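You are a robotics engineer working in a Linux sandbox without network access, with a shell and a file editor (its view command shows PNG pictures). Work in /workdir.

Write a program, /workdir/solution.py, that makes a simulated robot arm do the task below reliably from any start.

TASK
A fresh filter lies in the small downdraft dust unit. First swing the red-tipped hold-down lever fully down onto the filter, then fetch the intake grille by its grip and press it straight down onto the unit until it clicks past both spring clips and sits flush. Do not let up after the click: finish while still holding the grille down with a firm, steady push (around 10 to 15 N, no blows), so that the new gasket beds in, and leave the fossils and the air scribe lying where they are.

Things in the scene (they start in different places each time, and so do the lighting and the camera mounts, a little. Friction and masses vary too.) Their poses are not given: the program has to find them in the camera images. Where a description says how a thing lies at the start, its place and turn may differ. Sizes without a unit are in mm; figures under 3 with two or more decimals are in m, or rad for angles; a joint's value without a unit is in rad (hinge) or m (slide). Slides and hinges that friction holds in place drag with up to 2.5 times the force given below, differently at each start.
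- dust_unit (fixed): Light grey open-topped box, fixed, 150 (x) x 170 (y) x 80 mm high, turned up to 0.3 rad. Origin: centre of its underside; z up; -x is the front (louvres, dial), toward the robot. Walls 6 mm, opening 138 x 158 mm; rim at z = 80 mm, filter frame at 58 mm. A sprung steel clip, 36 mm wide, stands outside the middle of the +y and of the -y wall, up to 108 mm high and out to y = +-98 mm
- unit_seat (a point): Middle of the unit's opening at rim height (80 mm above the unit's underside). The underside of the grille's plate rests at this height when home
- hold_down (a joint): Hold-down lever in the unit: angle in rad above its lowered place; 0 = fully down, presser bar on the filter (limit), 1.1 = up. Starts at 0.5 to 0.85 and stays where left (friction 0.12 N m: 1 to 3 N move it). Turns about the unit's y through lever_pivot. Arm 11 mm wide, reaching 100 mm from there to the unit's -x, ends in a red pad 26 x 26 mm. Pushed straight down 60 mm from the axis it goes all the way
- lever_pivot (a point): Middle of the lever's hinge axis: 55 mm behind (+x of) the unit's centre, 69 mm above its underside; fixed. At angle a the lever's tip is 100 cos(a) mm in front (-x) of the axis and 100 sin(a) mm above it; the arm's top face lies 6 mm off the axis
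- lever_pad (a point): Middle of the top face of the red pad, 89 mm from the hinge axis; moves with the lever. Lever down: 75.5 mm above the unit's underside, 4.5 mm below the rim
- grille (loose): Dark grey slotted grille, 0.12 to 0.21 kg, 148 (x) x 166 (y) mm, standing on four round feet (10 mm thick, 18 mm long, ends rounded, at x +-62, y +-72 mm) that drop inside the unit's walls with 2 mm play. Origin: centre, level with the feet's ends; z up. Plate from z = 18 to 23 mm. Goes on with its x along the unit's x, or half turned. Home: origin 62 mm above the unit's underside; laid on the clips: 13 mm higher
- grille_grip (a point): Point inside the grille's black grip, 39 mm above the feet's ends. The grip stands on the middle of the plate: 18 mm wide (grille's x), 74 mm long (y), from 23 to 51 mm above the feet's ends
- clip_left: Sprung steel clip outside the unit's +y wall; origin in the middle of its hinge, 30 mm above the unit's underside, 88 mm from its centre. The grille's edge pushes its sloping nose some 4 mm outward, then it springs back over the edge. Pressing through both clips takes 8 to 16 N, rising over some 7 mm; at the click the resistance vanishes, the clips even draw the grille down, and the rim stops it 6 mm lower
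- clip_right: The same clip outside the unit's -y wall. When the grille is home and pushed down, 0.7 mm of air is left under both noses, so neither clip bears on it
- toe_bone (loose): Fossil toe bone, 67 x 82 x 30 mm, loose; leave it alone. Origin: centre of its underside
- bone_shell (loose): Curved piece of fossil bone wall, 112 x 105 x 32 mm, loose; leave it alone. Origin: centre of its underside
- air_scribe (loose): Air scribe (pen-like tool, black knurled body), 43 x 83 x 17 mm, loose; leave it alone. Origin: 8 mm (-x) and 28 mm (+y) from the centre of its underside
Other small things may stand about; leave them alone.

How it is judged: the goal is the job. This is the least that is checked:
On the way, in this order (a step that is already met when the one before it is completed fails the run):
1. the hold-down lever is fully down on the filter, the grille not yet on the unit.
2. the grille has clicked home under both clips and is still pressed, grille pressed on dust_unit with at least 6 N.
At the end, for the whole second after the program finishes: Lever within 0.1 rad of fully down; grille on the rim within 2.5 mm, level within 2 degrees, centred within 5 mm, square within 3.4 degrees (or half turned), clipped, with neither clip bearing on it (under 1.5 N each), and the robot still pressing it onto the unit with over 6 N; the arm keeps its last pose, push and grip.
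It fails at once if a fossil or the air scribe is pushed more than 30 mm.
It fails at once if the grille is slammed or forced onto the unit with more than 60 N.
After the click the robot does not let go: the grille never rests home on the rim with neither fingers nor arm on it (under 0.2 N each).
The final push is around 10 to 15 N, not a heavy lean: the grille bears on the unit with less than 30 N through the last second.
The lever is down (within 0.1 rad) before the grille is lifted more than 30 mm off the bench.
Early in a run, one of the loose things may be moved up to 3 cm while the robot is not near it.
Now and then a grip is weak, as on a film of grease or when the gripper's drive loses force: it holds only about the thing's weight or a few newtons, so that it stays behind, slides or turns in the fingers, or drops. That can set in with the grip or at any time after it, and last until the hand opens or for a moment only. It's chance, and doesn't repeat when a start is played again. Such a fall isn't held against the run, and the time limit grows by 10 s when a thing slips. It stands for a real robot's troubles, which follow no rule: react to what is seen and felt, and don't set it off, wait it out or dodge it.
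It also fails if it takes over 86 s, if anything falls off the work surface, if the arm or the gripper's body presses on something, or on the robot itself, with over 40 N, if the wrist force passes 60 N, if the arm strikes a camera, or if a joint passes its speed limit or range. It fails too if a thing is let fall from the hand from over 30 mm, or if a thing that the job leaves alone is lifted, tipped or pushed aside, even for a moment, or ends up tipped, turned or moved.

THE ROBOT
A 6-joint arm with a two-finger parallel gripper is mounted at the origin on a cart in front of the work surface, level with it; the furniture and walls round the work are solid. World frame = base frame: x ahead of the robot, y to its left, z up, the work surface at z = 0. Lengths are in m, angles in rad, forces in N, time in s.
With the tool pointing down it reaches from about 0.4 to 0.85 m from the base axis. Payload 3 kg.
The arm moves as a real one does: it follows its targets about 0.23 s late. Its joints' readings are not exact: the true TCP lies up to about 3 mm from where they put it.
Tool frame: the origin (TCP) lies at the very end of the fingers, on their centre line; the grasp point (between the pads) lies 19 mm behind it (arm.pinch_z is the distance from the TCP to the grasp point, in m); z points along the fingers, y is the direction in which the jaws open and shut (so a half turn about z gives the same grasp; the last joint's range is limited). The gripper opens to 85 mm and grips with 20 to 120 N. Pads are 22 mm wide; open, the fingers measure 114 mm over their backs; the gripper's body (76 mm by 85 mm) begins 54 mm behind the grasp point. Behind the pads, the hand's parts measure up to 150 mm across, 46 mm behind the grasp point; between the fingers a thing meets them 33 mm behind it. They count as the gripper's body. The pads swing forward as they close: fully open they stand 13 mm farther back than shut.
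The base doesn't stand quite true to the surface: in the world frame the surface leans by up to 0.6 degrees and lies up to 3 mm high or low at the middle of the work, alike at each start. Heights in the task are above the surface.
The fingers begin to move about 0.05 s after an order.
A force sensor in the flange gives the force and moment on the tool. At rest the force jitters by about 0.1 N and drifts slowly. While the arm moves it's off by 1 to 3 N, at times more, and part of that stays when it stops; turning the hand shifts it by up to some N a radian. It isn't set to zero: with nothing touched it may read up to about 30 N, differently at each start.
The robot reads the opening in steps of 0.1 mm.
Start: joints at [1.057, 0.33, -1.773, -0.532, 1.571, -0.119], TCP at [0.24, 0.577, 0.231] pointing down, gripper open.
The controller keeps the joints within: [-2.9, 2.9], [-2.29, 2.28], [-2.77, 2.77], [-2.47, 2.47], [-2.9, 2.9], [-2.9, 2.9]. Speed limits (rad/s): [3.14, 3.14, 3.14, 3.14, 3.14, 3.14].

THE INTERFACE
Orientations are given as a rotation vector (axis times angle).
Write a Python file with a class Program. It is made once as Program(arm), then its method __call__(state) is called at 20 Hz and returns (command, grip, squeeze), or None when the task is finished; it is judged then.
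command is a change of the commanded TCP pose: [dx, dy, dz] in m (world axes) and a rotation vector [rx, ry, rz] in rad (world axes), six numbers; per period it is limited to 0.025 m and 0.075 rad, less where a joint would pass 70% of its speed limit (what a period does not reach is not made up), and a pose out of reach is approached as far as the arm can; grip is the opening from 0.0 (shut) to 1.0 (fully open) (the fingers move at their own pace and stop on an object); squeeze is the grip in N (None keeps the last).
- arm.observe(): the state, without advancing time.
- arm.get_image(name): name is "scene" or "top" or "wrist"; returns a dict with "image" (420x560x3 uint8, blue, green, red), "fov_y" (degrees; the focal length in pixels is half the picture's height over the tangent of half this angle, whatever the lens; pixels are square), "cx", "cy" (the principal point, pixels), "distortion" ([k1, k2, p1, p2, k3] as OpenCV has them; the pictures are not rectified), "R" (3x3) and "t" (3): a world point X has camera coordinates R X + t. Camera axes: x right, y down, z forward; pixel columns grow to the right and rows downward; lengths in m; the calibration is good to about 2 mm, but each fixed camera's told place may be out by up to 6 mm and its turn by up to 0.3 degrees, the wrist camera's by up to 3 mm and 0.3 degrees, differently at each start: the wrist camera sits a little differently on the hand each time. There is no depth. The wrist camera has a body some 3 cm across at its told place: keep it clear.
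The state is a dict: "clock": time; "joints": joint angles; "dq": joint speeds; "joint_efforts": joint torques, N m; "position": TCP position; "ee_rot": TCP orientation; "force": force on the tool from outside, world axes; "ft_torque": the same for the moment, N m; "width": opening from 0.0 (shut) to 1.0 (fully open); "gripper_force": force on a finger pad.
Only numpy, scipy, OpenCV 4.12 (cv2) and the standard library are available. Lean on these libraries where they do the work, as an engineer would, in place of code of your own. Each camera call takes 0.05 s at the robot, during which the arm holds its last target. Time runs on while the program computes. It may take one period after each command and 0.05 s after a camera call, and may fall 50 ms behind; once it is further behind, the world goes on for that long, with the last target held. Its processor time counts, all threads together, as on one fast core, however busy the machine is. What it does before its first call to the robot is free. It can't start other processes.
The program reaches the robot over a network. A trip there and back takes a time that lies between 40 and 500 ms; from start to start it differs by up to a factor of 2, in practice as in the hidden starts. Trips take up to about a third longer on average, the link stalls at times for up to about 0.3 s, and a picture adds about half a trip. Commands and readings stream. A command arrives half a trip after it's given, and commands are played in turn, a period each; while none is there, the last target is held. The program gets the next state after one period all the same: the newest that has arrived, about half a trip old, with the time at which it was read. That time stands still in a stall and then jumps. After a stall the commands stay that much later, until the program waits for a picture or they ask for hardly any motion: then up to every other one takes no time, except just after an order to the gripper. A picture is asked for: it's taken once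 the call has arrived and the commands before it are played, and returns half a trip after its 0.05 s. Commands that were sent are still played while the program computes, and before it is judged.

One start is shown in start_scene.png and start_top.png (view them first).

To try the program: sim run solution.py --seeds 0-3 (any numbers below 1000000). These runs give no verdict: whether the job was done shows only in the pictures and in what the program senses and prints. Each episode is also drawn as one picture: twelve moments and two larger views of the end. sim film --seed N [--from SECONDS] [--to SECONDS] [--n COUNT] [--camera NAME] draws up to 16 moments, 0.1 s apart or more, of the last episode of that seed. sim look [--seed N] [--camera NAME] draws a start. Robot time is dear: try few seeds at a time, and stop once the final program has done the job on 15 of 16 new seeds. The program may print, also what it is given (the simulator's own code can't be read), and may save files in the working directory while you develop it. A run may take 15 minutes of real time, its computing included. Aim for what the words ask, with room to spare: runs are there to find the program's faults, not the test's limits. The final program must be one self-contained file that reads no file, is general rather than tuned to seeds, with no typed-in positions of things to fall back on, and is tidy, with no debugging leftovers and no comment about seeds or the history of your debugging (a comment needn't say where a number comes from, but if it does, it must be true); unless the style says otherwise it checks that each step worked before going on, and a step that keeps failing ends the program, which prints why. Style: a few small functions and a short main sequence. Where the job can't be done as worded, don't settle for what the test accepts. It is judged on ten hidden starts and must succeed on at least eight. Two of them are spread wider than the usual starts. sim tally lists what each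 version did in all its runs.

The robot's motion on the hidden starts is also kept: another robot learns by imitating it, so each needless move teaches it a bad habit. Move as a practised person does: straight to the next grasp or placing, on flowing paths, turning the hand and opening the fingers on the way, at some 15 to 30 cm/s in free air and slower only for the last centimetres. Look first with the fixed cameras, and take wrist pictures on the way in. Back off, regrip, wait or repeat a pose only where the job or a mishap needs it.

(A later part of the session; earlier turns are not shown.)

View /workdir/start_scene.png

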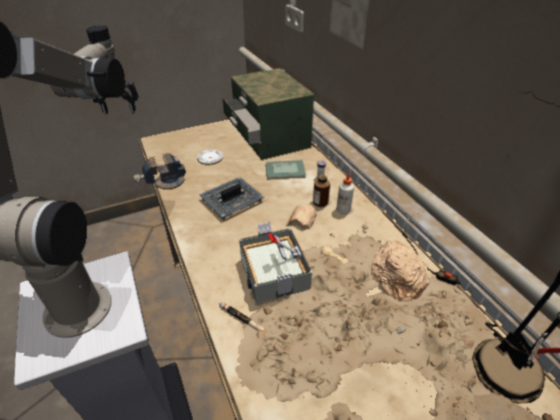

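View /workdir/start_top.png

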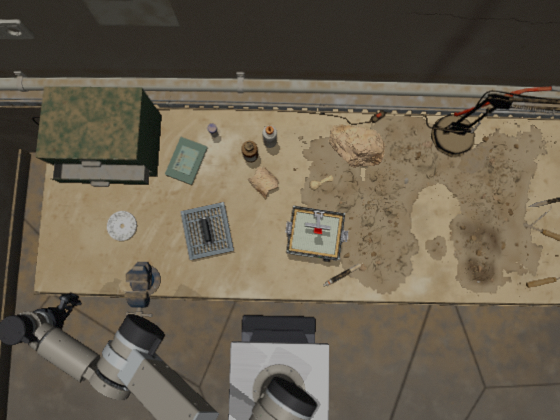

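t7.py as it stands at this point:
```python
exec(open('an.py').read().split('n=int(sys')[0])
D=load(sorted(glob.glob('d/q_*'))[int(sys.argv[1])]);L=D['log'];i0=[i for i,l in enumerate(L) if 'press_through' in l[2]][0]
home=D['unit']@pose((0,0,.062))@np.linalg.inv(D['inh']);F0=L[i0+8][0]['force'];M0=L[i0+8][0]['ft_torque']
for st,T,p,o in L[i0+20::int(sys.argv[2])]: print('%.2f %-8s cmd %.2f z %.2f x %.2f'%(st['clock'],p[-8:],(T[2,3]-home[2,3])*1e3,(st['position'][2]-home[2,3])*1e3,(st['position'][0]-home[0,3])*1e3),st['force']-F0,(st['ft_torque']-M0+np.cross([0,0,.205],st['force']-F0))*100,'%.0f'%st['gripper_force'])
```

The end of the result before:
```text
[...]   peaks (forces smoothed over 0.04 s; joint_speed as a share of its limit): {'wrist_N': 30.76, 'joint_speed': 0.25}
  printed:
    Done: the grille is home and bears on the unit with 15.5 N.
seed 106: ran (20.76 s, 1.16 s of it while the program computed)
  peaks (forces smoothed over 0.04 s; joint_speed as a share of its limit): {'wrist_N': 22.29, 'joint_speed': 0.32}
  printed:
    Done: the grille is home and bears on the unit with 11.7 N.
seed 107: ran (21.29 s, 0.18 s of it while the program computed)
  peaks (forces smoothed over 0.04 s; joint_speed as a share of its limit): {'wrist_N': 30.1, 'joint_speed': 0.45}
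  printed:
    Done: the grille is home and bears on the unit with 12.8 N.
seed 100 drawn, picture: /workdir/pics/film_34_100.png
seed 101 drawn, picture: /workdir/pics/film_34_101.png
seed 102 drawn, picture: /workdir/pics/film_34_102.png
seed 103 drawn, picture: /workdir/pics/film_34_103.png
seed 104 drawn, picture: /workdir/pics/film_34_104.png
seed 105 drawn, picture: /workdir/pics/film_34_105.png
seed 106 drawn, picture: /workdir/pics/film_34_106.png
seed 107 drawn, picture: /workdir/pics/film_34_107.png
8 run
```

```bash
cd /workdir; python3 -c "
import cv2,numpy as np
a=[cv2.resize(cv2.imread(f'pics/film_34_{s}.png')[675:],None,fx=.8,fy=.8,interpolation=cv2.INTER_AREA) for s in range(100,108)]
cv2.imwrite('m.png',np.vstack([np.hstack(a[i:i+2]) for i in range(0,8,2)]))"; sim film --seed 103 --from 12 --to 30 --n 16 --camera wrist;  sim film --seed 106 --from 11 --to 20.5 --n 12 --camera wrist
```

View /workdir/m.png

```text
picture: /workdir/pics/part_1_103.png
picture: /workdir/pics/part_2_106.png
```

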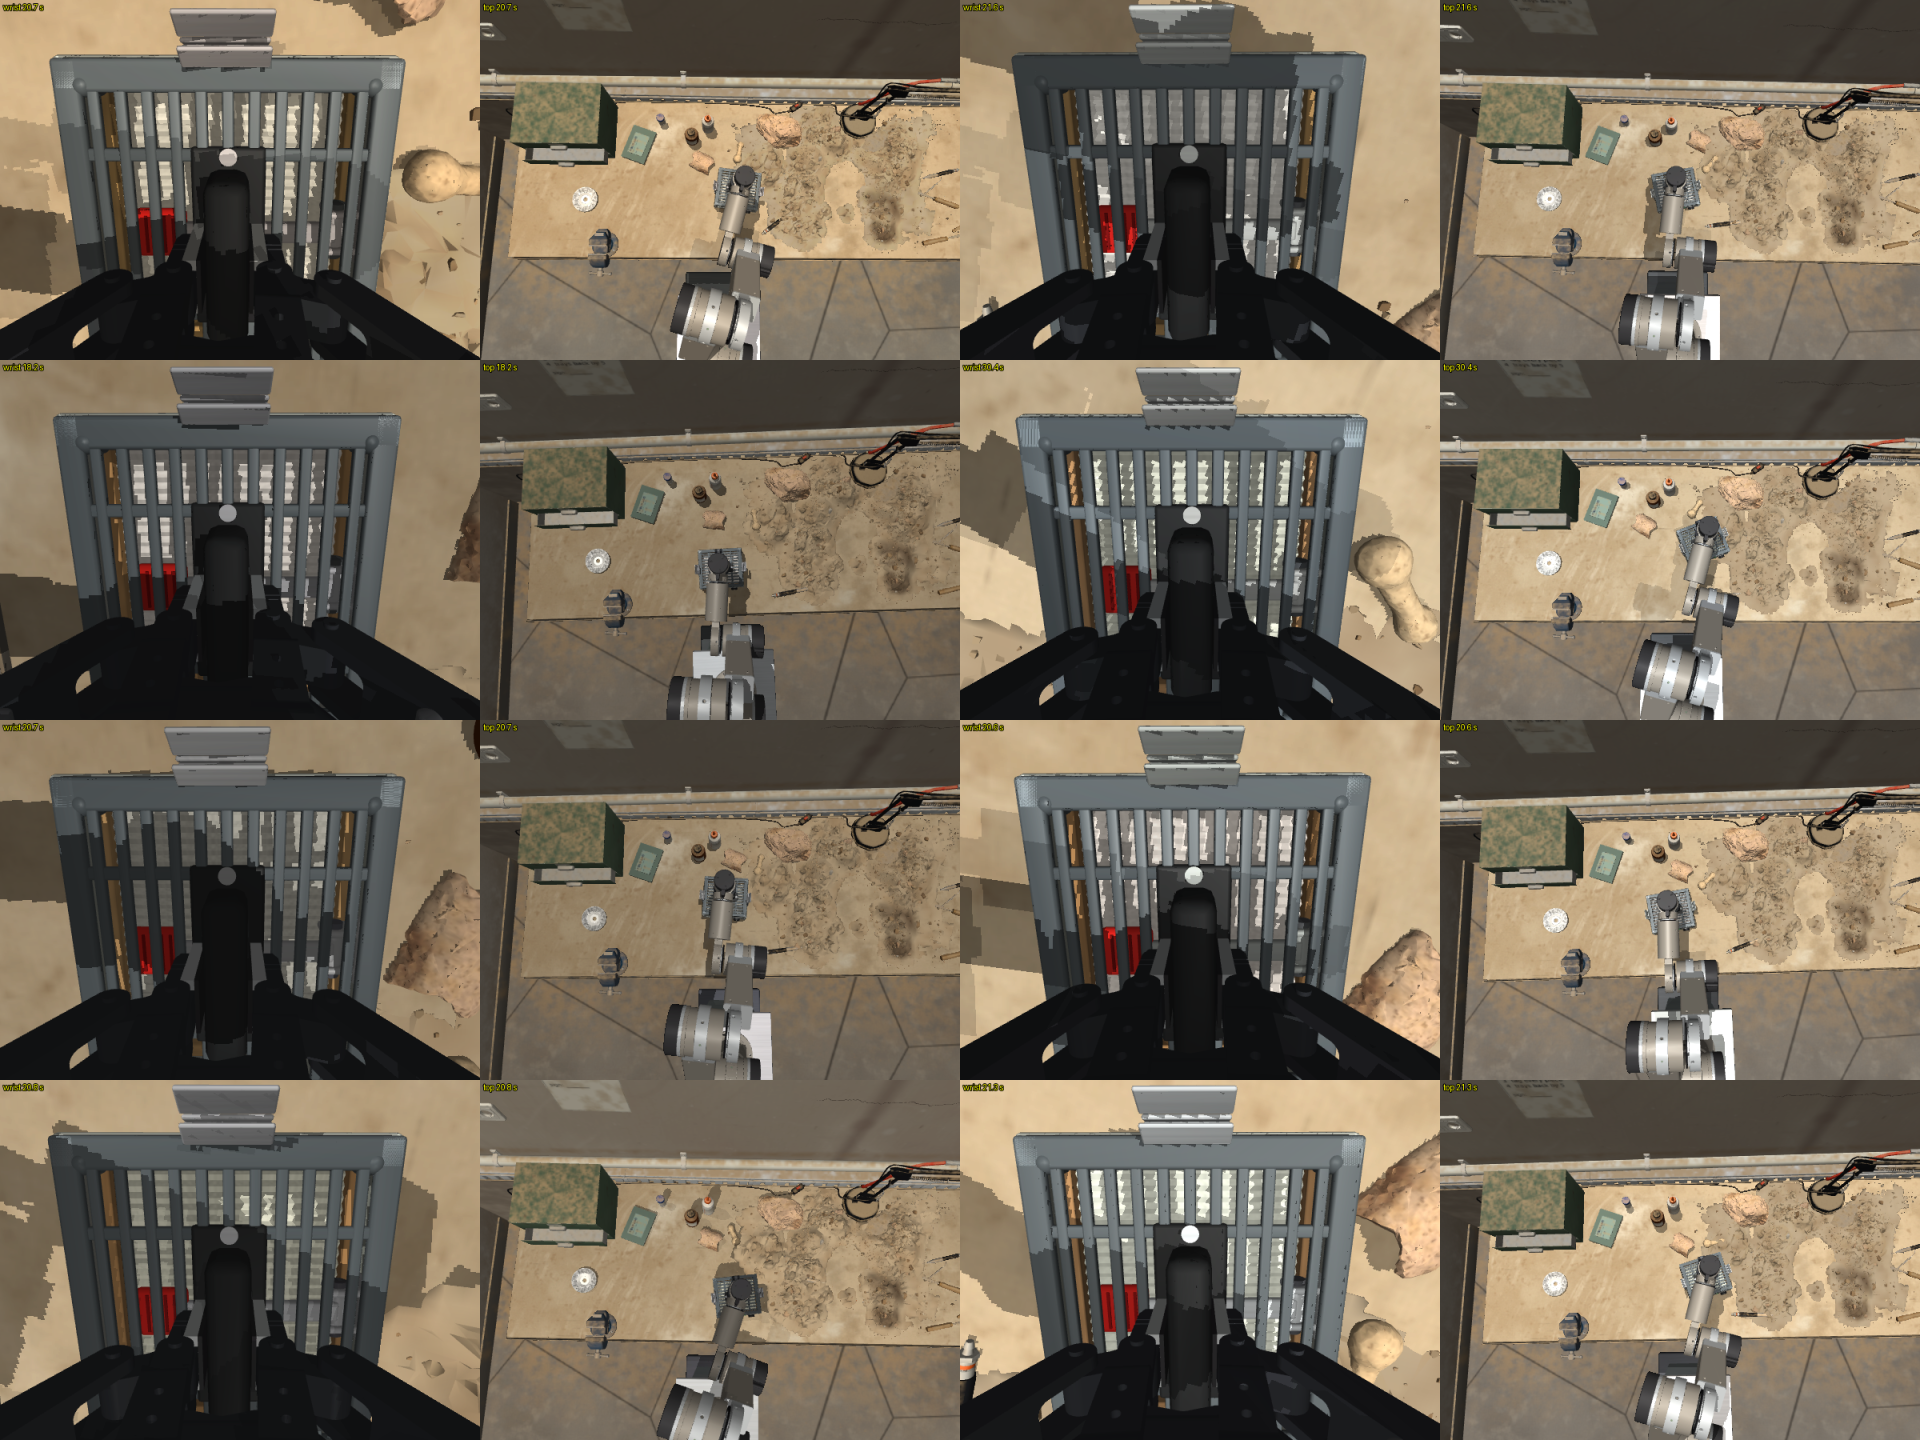

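View /workdir/pics/part_1_103.png

View /workdir/pics/part_2_106.png

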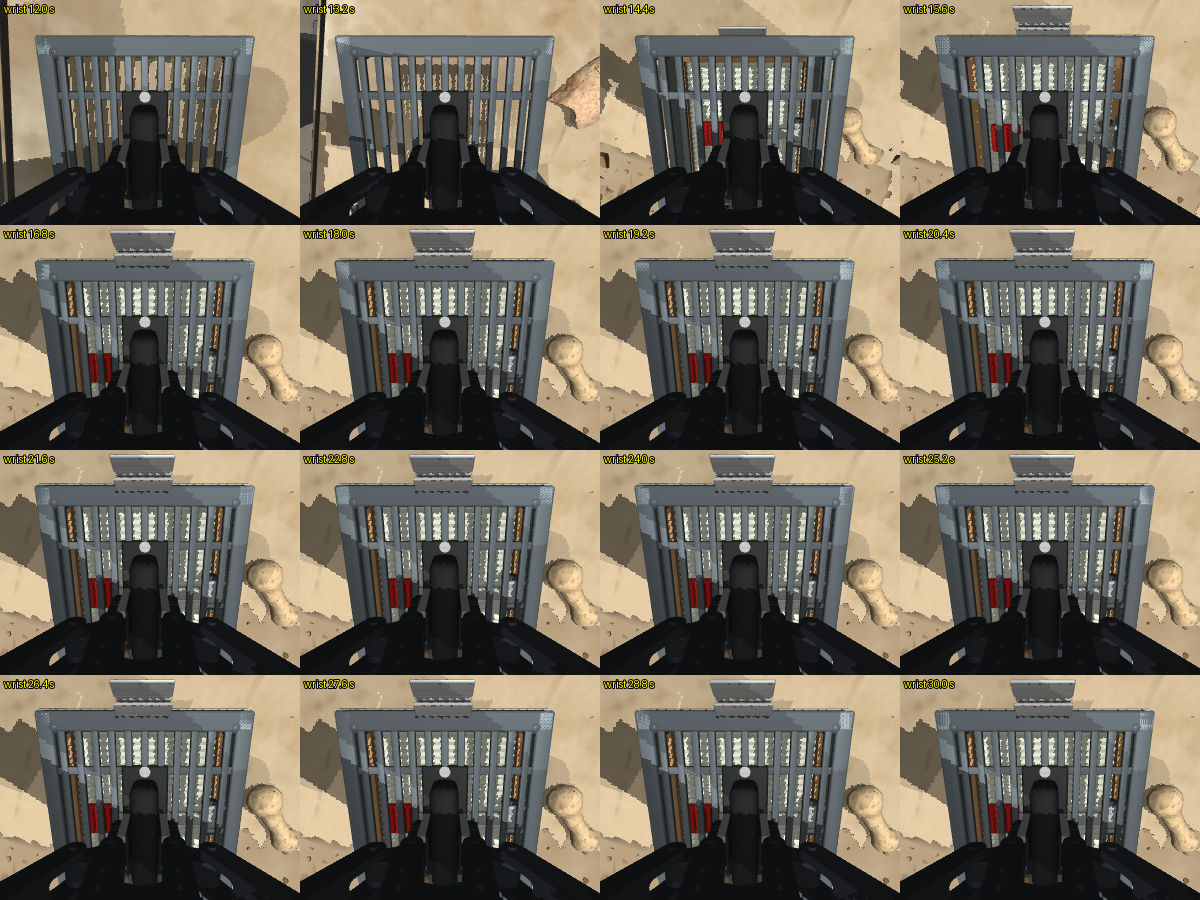

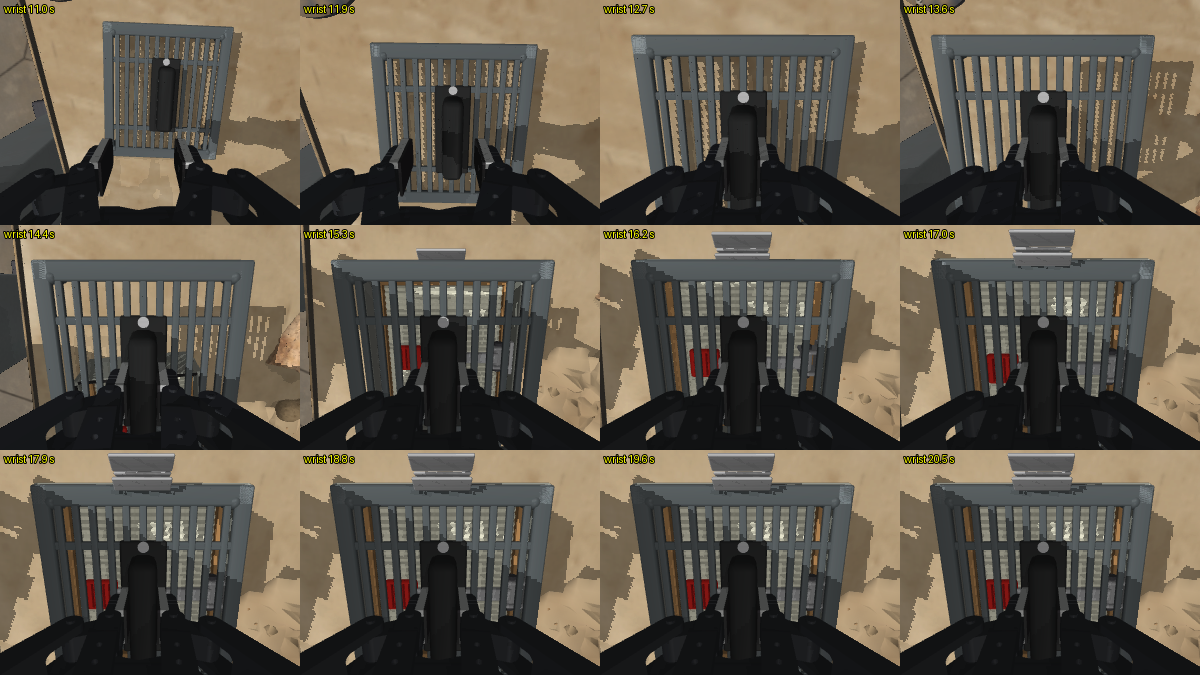

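```bash
cd /workdir; cat solution.py wrap.py > dev.py; sim run dev.py --seeds 103,106; python3 - <<'E'
exec(open('an.py').read().split('n=int(sys')[0])
for f in sorted(glob.glob('d/q_*'))[-2:]: print('\n'.join(load(f)['ev']),'\n')
E
python3 an.py 2 | grep -v fit; python3 t7.py -1 4; python3 t7.py -2 4
```

View /workdir/m.png

```text
seed 103: ran (31.37 s, 0.58 s of it while the program computed)
  peaks (forces smoothed over 0.04 s; joint_speed as a share of its limit): {'wrist_N': 24.94, 'joint_speed': 0.42}
  printed:
    Done: the grille is home and bears on the unit with 10.0 N.
    id [602. -85.  -3.]
seed 106: ran (22.0 s, 1.06 s of it while the program computed)
  peaks (forces smoothed over 0.04 s; joint_speed as a share of its limit): {'wrist_N': 27.37, 'joint_speed': 0.32}
  printed:
    Done: the grille is home and bears on the unit with 12.0 N.
    id [466. -68.  -3.]
seed 103 drawn, picture: /workdir/pics/film_36_103.png
seed 106 drawn, picture: /workdir/pics/film_36_106.png
2 run
  fit U [464.5 -68.6  -2.6][0.  0.  7.3] 0.38
  fit U [446.6 -71.4   0. ][0.  0.  5.7] 0.00
  fit U [467.6 -82.9  -9.2][0.  0.  7.2] 0.03
  fit U [464.5 -68.6  -2.6][0.  0.  7.3] 0.38
  fit U [464.5 -68.6  -2.6][0.  0.  7.2] 0.38
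  fit U [448.1 -86.4   0. ][0.  0.  5.7] 0.00
  fit U [445.1 -56.5   0. ][0.  0.  5.7] 0.00
  fit U [477.9 -83.4   0. ][0.  0.  5.7] 0.00
  fit U [474.9 -53.5   0. ][0.  0.  5.7] 0.00
  fit U [431.7 -72.9   0. ][0.  0.  5.7] 0.00
  fit U [ 469.9 -100.9   -9.4][0.  0.  7.2] 0.00
  fit U [458.5 -40.1   0. ][0.  0.  5.7] 0.00
  fit U [491.4 -66.9   0. ][0.  0.  5.7] 0.00
  fit U [433.2 -87.9   0. ][0.  0.  5.7] 0.00
  fit U [430.2 -58.    0. ][0.  0.  5.7] 0.00
  fit U [ 449.6 -101.3    0. ][0.  0.  5.7] 0.00
  fit U [443.6 -41.6   0. ][0.  0.  5.7] 0.00
  fit U [ 483.6 -209.6   -8.7][0.  0.  7.2] 0.00
  fit U [ 473.9 -143.5   -2.9][0.  0.  7.1] 0.00
  fit U [492.9 -81.9   0. ][0.  0.  5.7] 0.00
  fit U [489.9 -52.    0. ][0.  0.  5.7] 0.00
  fit U [ 434.7 -102.8    0. ][0.  0.  5.7] 0.00
  fit U [428.7 -43.1   0. ][0.  0.  5.7] 0.00
  fit U [494.4 -96.8   0. ][0.  0.  5.7] 0.00
  fit U [488.4 -37.1   0. ][0.  0.  5.7] 0.00
  fit U [465.5 -68.4  -3.1][0.  0.  7.2] 0.28
  fit U [453.5 -68.4 -17.4][0.  0.  7.3] 0.00
  fit U [466.4 -83.5  -2.6][0.  0.  7.3] 0.00
  fit U [462.6 -53.7  -2.6][0.  0.  7.3] 0.00
  fit U [479.4 -66.7  -2.6][0.  0.  7.3] 0.00
  fit U [451.5 -85.4  -2.6][0.  0.  7.3] 0.00
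  fit U [447.7 -55.6  -2.6][0.  0.  7.3] 0.00
  fit U [481.3 -81.6  -2.6][0.  0.  7.3] 0.00
  fit U [477.5 -51.8  -2.6][0.  0.  7.3] 0.00
  fit U [434.7 -72.4  -2.6][0.  0.  7.3] 0.00
  fit U [468.3 -98.4  -2.6][0.  0.  7.3] 0.00
  fit U [461.2 -34.9  -3. ][0. 0. 7.] 0.03
  fit U [494.3 -64.8  -2.6][0.  0.  7.3] 0.00
  fit U [436.6 -87.3  -2.6][0.  0.  7.3] 0.00
  fit U [432.9 -57.5  -2.6][0.  0.  7.3] 0.00
  fit U [ 453.4 -100.3   -2.6][0.  0.  7.3] 0.00
  fit U [445.8 -40.7  -2.6][0.  0.  7.3] 0.00
  fit U [483.2 -96.5  -2.6][0.  0.  7.3] 0.00
  fit U [475.6 -37.   -2.6][0.  0.  7.3] 0.00
  fit U [496.2 -79.7  -2.6][0.  0.  7.3] 0.00
  fit U [492.4 -49.9  -2.6][0.  0.  7.3] 0.00
  fit U [ 438.5 -102.2   -2.6][0.  0.  7.3] 0.00
  fit U [431.  -42.6  -2.6][0.  0.  7.3] 0.00
  fit U [498.1 -94.6  -2.6][0.  0.  7.3] 0.00
  fit U [490.5 -35.1  -2.6][0.  0.  7.3] 0.00
  fit U [465.6 -68.5  -3.2][0.  0.  7.2] 0.31
  fit U [449.6 -70.5  -2.6][0.  0.  7.3] 0.00
  fit U [466.4 -83.5  -2.6][0.  0.  7.3] 0.00
  fit U [462.6 -53.7  -2.6][0.  0.  7.3] 0.00
  fit U [479.4 -66.7  -2.6][0.  0.  7.3] 0.00
  fit U [451.5 -85.4  -2.6][0.  0.  7.3] 0.00
  fit U [447.7 -55.6  -2.6][0.  0.  7.3] 0.00
  fit U [481.3 -81.6  -2.6][0.  0.  7.3] 0.00
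  fit U [477.5 -51.8  -2.6][0.  0.  7.3] 0.00
  fit U [434.7 -72.4  -2.6][0.  0.  7.3] 0.00
  fit U [468.3 -98.4  -2.6][0.  0.  7.3] 0.00
  fit U [460.8 -30.9  -3. ][0. 0. 7.] 0.03
  fit U [494.3 -64.8  -2.6][0.  0.  7.3] 0.00
  fit U [436.6 -87.3  -2.6][0.  0.  7.3] 0.00
  fit U [432.9 -57.5  -2.6][0.  0.  7.3] 0.00
  fit U [ 453.4 -100.3   -2.6][0.  0.  7.3] 0.00
  fit U [445.8 -40.7  -2.6][0.  0.  7.3] 0.00
  fit U [483.2 -96.5  -2.6][0.  0.  7.3] 0.00
  fit U [475.6 -37.   -2.6][0.  0.  7.3] 0.00
  fit U [496.2 -79.7  -2.6][0.  0.  7.3] 0.00
  fit U [492.4 -49.9  -2.6][0.  0.  7.3] 0.00
  fit U [ 438.5 -102.2   -2.6][0.  0.  7.3] 0.00
  fit U [431.  -42.6  -2.6][0.  0.  7.3] 0.00
  fit U [498.1 -94.6  -2.6][0.  0.  7.3] 0.00
  fit U [490.5 -35.1  -2.6][0.  0.  7.3] 0.00
  fit G [444.  274.1  -2.7][ 0.   0.1 -9.7] 0.88
  fit G [444.  274.1  -2.7][ 0.   0.  -9.7] 0.88
  fit G [468.6 -42.3 109. ][ 0.1 -0.4  6.8] 0.69
  fit G [468.7 -42.3 109.1][0.  0.  6.8] 0.66
  fit G [465.3 -66.9  58.4][ 0.4 -0.1  7.3] 0.69
  fit G [465.3 -67.   58.6][0.  0.  7.3] 0.69 

  fit U [600.2 -83.2  -3.3][ 0.   0.  20.9] 0.53
  fit U [600.2 -83.2  -3.4][ 0.   0.  20.9] 0.53
  fit U [600.3 -83.2  -3.3][ 0.   0.  20.9] 0.53
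  fit U [589.9 -56.1  -3.3][ 0.   0.  20.9] 0.03
  fit U [614.6 -67.    0. ][ 0.   0.  22.9] 0.00
  fit U [600.2 -83.2  -3.4][ 0.   0.  20.9] 0.53
  fit U [589.9 -56.2  -3.2][ 0.   0.  20.9] 0.03
  fit U [620.4 -80.8   0. ][ 0.   0.  22.9] 0.00
  fit U [608.8 -53.2   0. ][ 0.   0.  22.9] 0.00
  fit U [ 1427.4   -21.5 -4814.7][ 0.  0. -2.] 0.00
  fit U [ 608.5 -104.9   -3.3][ 0.   0.  20.9] 0.03
  fit U [589.9 -56.1  -3.2][ 0.   0.  20.9] 0.03
  fit U [628.4 -61.1   0. ][ 0.   0.  22.9] 0.00
  fit U [578.4 -89.8  29.1][ 0.   0.  24.6] 0.03
  fit U [567.3 -70.7   0. ][ 0.   0.  22.9] 0.00
  fit U [ 607.5 -102.2   -3.5][ 0.   0.  20.9] 0.06
  fit U [575.3 -51.    0. ][ 0.   0.  22.9] 0.00
  fit U [626.3 -94.6   0. ][ 0.   0.  22.9] 0.00
  fit U [602.9 -39.3   0. ][ 0.   0.  22.9] 0.00
  fit U [634.2 -74.9   0. ][ 0.   0.  22.9] 0.00
  fit U [622.6 -47.3   0. ][ 0.   0.  22.9] 0.00
  fit U [ 584.8 -112.1    0. ][ 0.   0.  22.9] 0.00
  fit U [561.5 -56.9   0. ][ 0.   0.  22.9] 0.00
  fit U [640.1 -88.8   0. ][ 0.   0.  22.9] 0.00
  fit U [616.7 -33.5   0. ][ 0.   0.  22.9] 0.00
  fit U [601.9 -85.4  -3.3][ 0.   0.  20.9] 0.59
  fit G [409.2 191.3  -4.3][-0.4 -0.   8. ] 0.75
  fit G [409.1 191.3  -4.3][0.  0.  7.9] 0.75
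  fit G [590.  -63.7 102.5][ 0.1 -0.  20.5] 0.72
  fit G [590.  -63.7 102.5][ 0.   0.  20.5] 0.72
  fit G [601.6 -83.9  58. ][ 0.2 -0.1 20.9] 0.72
  fit G [601.7 -83.9  58.2][ 0.   0.  20.9] 0.72 

== d/q_1799217360767608061.pkl unit [465.6 -68.5  -3.2][0.0 0.0 7.2] off -0.6
 lower_lever/glide@0.0 lower_lever/hold@3.4 lower_lever/glide@3.4 lower_lever/hold@5.2 lower_lever@5.4 find_grille/move_over@8.8 grasp/glide@10.6 grasp/hold@11.8 grasp@12.0 carry@12.5 seat/line_up@14.5 seat/press_home/press_through@15.2 seat/press_home/bed_in@16.9 end@19.1
inhand [-0.5  0.9 24.4][-179.9   -0.4   90.0]
maxFz 12.2
19.10 end                cmd -1.20 pos [ 0.2  0.1 -0.4] F [-3.4  2.4 12.0] M(Ncm) [-2.6 58.8 -0.5] w 17.5 g 30
20.34 end                cmd -1.20 pos [ 0.2  0.1 -0.4] F [-4.0  2.5 12.1] M(Ncm) [-3.4 45.5 -0.7] w 17.5 g 30
== d/q_1799217360817928617.pkl unit [601.9 -85.4  -3.3][ 0.0  0.0 20.9] off 0.5
 lower_lever/glide@0.0 lower_lever/hold@3.7 lower_lever/glide@3.8 lower_lever/hold@5.5 lower_lever@5.6 find_grille/move_over@7.8 grasp/glide@9.7 grasp/hold@10.7 grasp@11.0 carry@11.4 seat/line_up@13.5 seat/press_home/press_through@14.1 seat/press_home/bed_in@15.9 end@28.5
inhand [-0.6  1.9 26.8][179.9  -0.0  90.0]
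maxFz 22.8
28.51 end                cmd 2.21 pos [ 0.3  0.2 -0.7] F [ 3.0 -2.1 10.0] M(Ncm) [ 4.3 10.0  1.6] w 17.4 g 29
29.72 end                cmd 2.21 pos [ 0.3  0.2 -0.7] F [ 2.9 -2.0 10.1] M(Ncm) [ 4.3  8.6 -0.7] w 17.4 g 29
15.05 _through cmd 5.58 z 12.53 x 0.37 [-0.1 -1.1  4.4] [15.3 12.9 -3.1] 28
15.24 _through cmd 3.75 z 10.75 x 0.53 [-0.2 -0.5  7.5] [ 6.8 -2.0 -1.4] 28
15.46 _through cmd 1.34 z 8.34 x 0.82 [-0.3 -0.0 11.1] [-3.6  2.6  0.9] 29
15.66 _through cmd -0.20 z 6.13 x 0.81 [1.6 0.7 5.5] [-23.2   0.4  -6.1] 28
15.86 e/bed_in cmd -0.54 z 1.78 x -0.75 [ 0.6 -1.8 -6.3] [-4.2  7.0 -5.0] 27
16.04 e/bed_in cmd -0.93 z 1.16 x 0.07 [ 0.9 -0.6  0.4] [ 9.2 16.4 -2.7] 28
16.25 e/bed_in cmd -0.94 z 0.39 x 0.22 [0.6 0.1 0.7] [-2.4 10.4 -1.0] 28
16.46 e/bed_in cmd -1.17 z -0.09 x 0.25 [ 0.4 -0.2  0.7] [ 2.0  8.4 -1.9] 28
16.64 e/bed_in cmd -1.54 z -0.18 x 0.26 [ 0.4 -0.6  0.8] [10.8  8.0 -2.3] 28
16.86 e/bed_in cmd -1.63 z -0.39 x 0.28 [-0.1 -0.6  0.9] [11.0 -3.4 -0.5] 28
17.03 e/bed_in cmd -1.81 z -0.61 x 0.34 [-0.2 -0.8  1.6] [16.8 13.4 -2.3] 28
17.26 e/bed_in cmd -1.97 z -0.65 x 0.25 [ 1.8 -1.2  4.9] [15.2 21.5 -2.5] 28
17.45 e/bed_in cmd -1.99 z -0.67 x 0.34 [-4.1  0.6 13.4] [ 8.7 18.1 -1.6] 29
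17.63 e/bed_in cmd -1.87 z -0.69 x 0.46 [-6.4  1.1 18.2] [ 9.5 11.6 -1.7] 30
17.85 e/bed_in cmd -1.75 z -0.69 x 0.49 [-7.1  1.3 18.7] [10.3  9.9 -1.7] 30
18.05 e/bed_in cmd -1.73 z -0.69 x 0.49 [-7.2  1.4 18.8] [ 7.0  8.3 -1.9] 30
18.15 e/bed_in cmd -1.64 z -0.69 x 0.49 [-7.3  1.6 18.7] [0.6 8.3 0.3] 30
18.46 e/bed_in cmd -1.51 z -0.69 x 0.49 [-7.1  1.4 18.8] [ 6.9 10.9 -1.5] 30
18.66 e/bed_in cmd -1.47 z -0.68 x 0.49 [-7.0  1.3 18.7] [ 8.9 13.8 -0.9] 30
18.84 e/bed_in cmd -1.39 z -0.70 x 0.48 [-7.2  1.4 19.1] [ 7.7  9.2 -1.8] 30
19.05 e/bed_in cmd -1.27 z -0.70 x 0.48 [-7.1  1.4 19.1] [ 7.6 10.5 -0.6] 30
19.26 e/bed_in cmd -1.21 z -0.69 x 0.49 [-7.1  1.5 18.8] [ 4.1 11.6 -2.0] 30
19.46 e/bed_in cmd -1.13 z -0.68 x 0.49 [-6.9  1.7 19.1] [ 1.0 14.3  0.9] 30
19.63 e/bed_in cmd -1.03 z -0.70 x 0.48 [-7.0  1.6 19.0] [ 1.7 14.0 -0.2] 30
19.86 e/bed_in cmd -0.96 z -0.69 x 0.49 [-7.0  1.4 18.8] [ 5.2 11.0 -0.8] 30
20.04 e/bed_in cmd -0.88 z -0.69 x 0.49 [-7.0  1.3 18.7] [10.4 11.3 -0.9] 30
20.25 e/bed_in cmd -0.79 z -0.70 x 0.48 [-6.7  1.6 18.7] [ 1.6 16.0 -1.6] 30
20.45 e/bed_in cmd -0.71 z -0.69 x 0.49 [-6.8  1.2 18.9] [10.1 14.6 -1.0] 30
20.65 e/bed_in cmd -0.64 z -0.69 x 0.49 [-7.0  1.4 18.8] [ 3.9 11.1 -0.0] 30
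20.84 e/bed_in cmd -0.55 z -0.70 x 0.49 [-6.8  1.4 18.7] [ 8.1 15.1 -0.1] 30
21.06 e/bed_in cmd -0.46 z -0.69 x 0.49 [-7.2  1.8 19.0] [-2.9  8.2 -0.8] 30
21.26 e/bed_in cmd -0.39 z -0.70 x 0.48 [-7.0  1.4 19.0] [ 6.2 10.4 -1.1] 30
21.46 e/bed_in cmd -0.30 z -0.70 x 0.49 [-6.9  1.6 18.7] [ 3.2 12.0 -2.7] 30
21.66 e/bed_in cmd -0.22 z -0.70 x 0.49 [-6.9  1.6 18.8] [ 2.8 13.0 -0.9] 30
21.84 e/bed_in cmd -0.15 z -0.69 x 0.49 [-7.0  1.3 18.3] [ 6.5 12.0 -1.1] 30
22.05 e/bed_in cmd -0.07 z -0.70 x 0.48 [-7.0  1.4 18.7] [ 3.9  9.3 -2.3] 30
22.23 e/bed_in cmd 0.02 z -0.69 x 0.49 [-7.1  1.4 19.0] [ 5.3  6.8 -1.4] 30
22.45 e/bed_in cmd 0.10 z -0.71 x 0.48 [-7.3  1.2 18.7] [ 9.6  5.7 -1.6] 30
22.62 e/bed_in cmd 0.17 z -0.69 x 0.49 [-7.2  1.2 18.5] [10.8  9.2 -0.4] 30
22.86 e/bed_in cmd 0.26 z -0.69 x 0.49 [-7.3  1.3 18.7] [9.3 5.7 0.6] 30
23.05 e/bed_in cmd 0.34 z -0.70 x 0.48 [-7.1  1.2 18.8] [ 8.6 10.7 -0.8] 30
23.26 e/bed_in cmd 0.41 z -0.70 x 0.48 [-7.2  1.4 18.3] [ 5.2  8.2 -1.0] 30
23.46 e/bed_in cmd 0.49 z -0.70 x 0.48 [-7.1  1.5 18.4] [ 2.9 10.7 -0.1] 30
23.65 e/bed_in cmd 0.57 z -0.70 x 0.48 [-7.2  1.5 18.7] [ 2.7  7.8 -0.9] 30
23.83 e/bed_in cmd 0.65 z -0.69 x 0.49 [-7.3  1.5 18.4] [3.7 4.1 0.5] 30
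24.06 e/bed_in cmd 0.73 z -0.69 x 0.49 [-7.2  1.4 18.6] [ 5.3  8.4 -1.4] 30
24.25 e/bed_in cmd 0.80 z -0.69 x 0.48 [-7.3  1.3 18.6] [ 8.6  9.4 -0.4] 30
24.46 e/bed_in cmd 0.87 z -0.70 x 0.48 [-7.3  1.4 18.2] [6.5 7.1 0.1] 30
24.65 e/bed_in cmd 0.95 z -0.69 x 0.49 [-7.3  1.3 18.3] [ 6.8  4.8 -0.3] 30
24.84 e/bed_in cmd 1.03 z -0.69 x 0.49 [-7.3  1.5 18.4] [3.0 4.8 0.5] 30
25.06 e/bed_in cmd 1.11 z -0.69 x 0.49 [-7.1  1.4 18.5] [ 5.6  9.5 -1.9] 30
25.26 e/bed_in cmd 1.18 z -0.70 x 0.49 [-7.1  1.2 18.3] [ 9.2  9.5 -2.2] 30
25.46 e/bed_in cmd 1.26 z -0.69 x 0.49 [-7.4  1.5 18.6] [ 2.2  3.4 -0.9] 30
25.64 e/bed_in cmd 1.34 z -0.69 x 0.49 [-7.4  1.6 18.5] [2.2 2.3 0.3] 30
25.84 e/bed_in cmd 1.40 z -0.70 x 0.48 [-7.3  1.6 18.0] [ 0.7  5.0 -2.6] 30
26.05 e/bed_in cmd 1.49 z -0.69 x 0.49 [-7.1  1.7 18.5] [ 0.8 10.8 -0.5] 30
26.23 e/bed_in cmd 1.57 z -0.69 x 0.49 [-7.0  1.6 18.5] [ 2.8 12.6 -1.1] 30
26.43 e/bed_in cmd 1.64 z -0.69 x 0.49 [-7.4  1.7 18.6] [ 2.5  2.7 -1.5] 30
26.66 e/bed_in cmd 1.72 z -0.70 x 0.49 [-7.2  1.6 18.4] [-0.7  8.4 -0.7] 30
26.86 e/bed_in cmd 1.80 z -0.69 x 0.49 [-7.3  1.5 18.5] [4.2 5.8 0.2] 30
27.06 e/bed_in cmd 1.88 z -0.69 x 0.49 [-6.6  1.8 19.1] [-3.5 15.9 -0.4] 30
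27.26 e/bed_in cmd 2.14 z -0.72 x 0.46 [-2.7  0.6 22.9] [ 1.6 15.3 -1.0] 31
27.46 e/bed_in cmd 2.21 z -0.67 x 0.44 [ 1.9 -0.2 11.8] [ 0.9 30.6 -0.4] 29
27.63 e/bed_in cmd 2.21 z -0.68 x 0.39 [ 4.3 -1.0 12.5] [ 2.4 22.1  1.3] 29
28.16 e/bed_in cmd 2.21 z -0.66 x 0.18 [ 3.8 -1.0 10.3] [ 3.5 17.9 -1.9] 29
28.37 e/bed_in cmd 2.21 z -0.67 x 0.18 [ 4.1 -1.3 10.3] [ 8.7 19.4 -1.9] 29
28.56 end      cmd 2.21 z -0.66 x 0.19 [ 4.3 -1.1 10.4] [ 3.7 23.6 -2.0] 29
28.76 end      cmd 2.21 z -0.67 x 0.18 [ 4.1 -1.2 10.6] [ 6.6 21.7 -1.6] 29
28.96 end      cmd 2.21 z -0.67 x 0.18 [ 4.2 -1.4 10.3] [10.3 22.7 -0.2] 29
29.17 end      cmd 2.21 z -0.67 x 0.18 [ 4.1 -1.4 10.1] [10.6 20.6 -0.9] 29
29.36 end      cmd 2.21 z -0.67 x 0.18 [ 3.9 -1.3 10.4] [ 8.5 16.2 -3.2] 29
29.56 end      cmd 2.21 z -0.67 x 0.18 [ 4.2 -1.1 10.7] [ 5.4 23.1 -4.0] 29
16.17 _through cmd 4.80 z 11.72 x 0.39 [ 0.0 -0.7  5.6] [10.3  4.7  0.1] 29
16.37 _through cmd 2.14 z 9.14 x 0.49 [-0.5 -0.8  9.3] [ 7.2 -3.9  1.0] 29
16.57 _through cmd -0.20 z 6.34 x 0.52 [0.1 0.5 6.5] [-38.8 -13.6  -2.6] 29
16.77 _through cmd -0.20 z 2.22 x -0.84 [-1.3 -0.7 -8.3] [ -0.9 -15.6   0.5] 27
16.95 e/bed_in cmd -0.70 z 1.35 x 0.17 [-0.4  0.5  0.7] [-6.3 -7.1  0.0] 28
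17.16 e/bed_in cmd -0.87 z 0.68 x 0.29 [-0.5  0.8  0.3] [-11.7  -8.3  -0.1] 28
17.37 e/bed_in cmd -0.90 z 0.23 x 0.37 [-0.6  0.5  1.2] [-1.3  1.5  2.4] 28
17.54 e/bed_in cmd -1.18 z 0.06 x 0.44 [-1.0  0.5  3.1] [ 8.9 17.7  2.7] 28
17.73 e/bed_in cmd -1.27 z -0.11 x 0.19 [ 1.3 -0.2  6.5] [13.4 37.9  2.5] 29
17.96 e/bed_in cmd -1.20 z -0.36 x 0.17 [-1.7  0.9  9.6] [ 5.9 57.6  0.0] 29
18.17 e/bed_in cmd -1.20 z -0.41 x 0.21 [-4.0  1.5 11.7] [ 3.3 50.9 -0.1] 30
18.37 e/bed_in cmd -1.20 z -0.40 x 0.22 [-4.1  1.8 12.0] [-4.5 51.0 -0.6] 30
18.84 e/bed_in cmd -1.20 z -0.40 x 0.22 [-3.9  1.6 11.5] [-1.7 53.9  0.6] 30
19.04 e/bed_in cmd -1.20 z -0.40 x 0.22 [-3.9  1.8 11.9] [-3.9 52.5 -0.3] 30
19.10 end      cmd -1.20 z -0.41 x 0.21 [-3.7  1.7 12.0] [-4.3 56.7  0.0] 30
19.43 end      cmd -1.20 z -0.41 x 0.22 [-4.1  1.5 11.8] [ 1.3 48.1 -1.1] 30
19.62 end      cmd -1.20 z -0.40 x 0.22 [-3.7  1.8 11.8] [-5.5 56.4 -0.8] 30
19.83 end      cmd -1.20 z -0.40 x 0.21 [-3.9  1.9 12.1] [-6.4 53.7  0.1] 30
20.02 end      cmd -1.20 z -0.41 x 0.22 [-3.9  2.0 11.8] [-9.1 52.8 -1.7] 30
20.23 end      cmd -1.20 z -0.40 x 0.22 [-3.9  1.7 12.0] [-2.3 54.1 -0.5] 30
```

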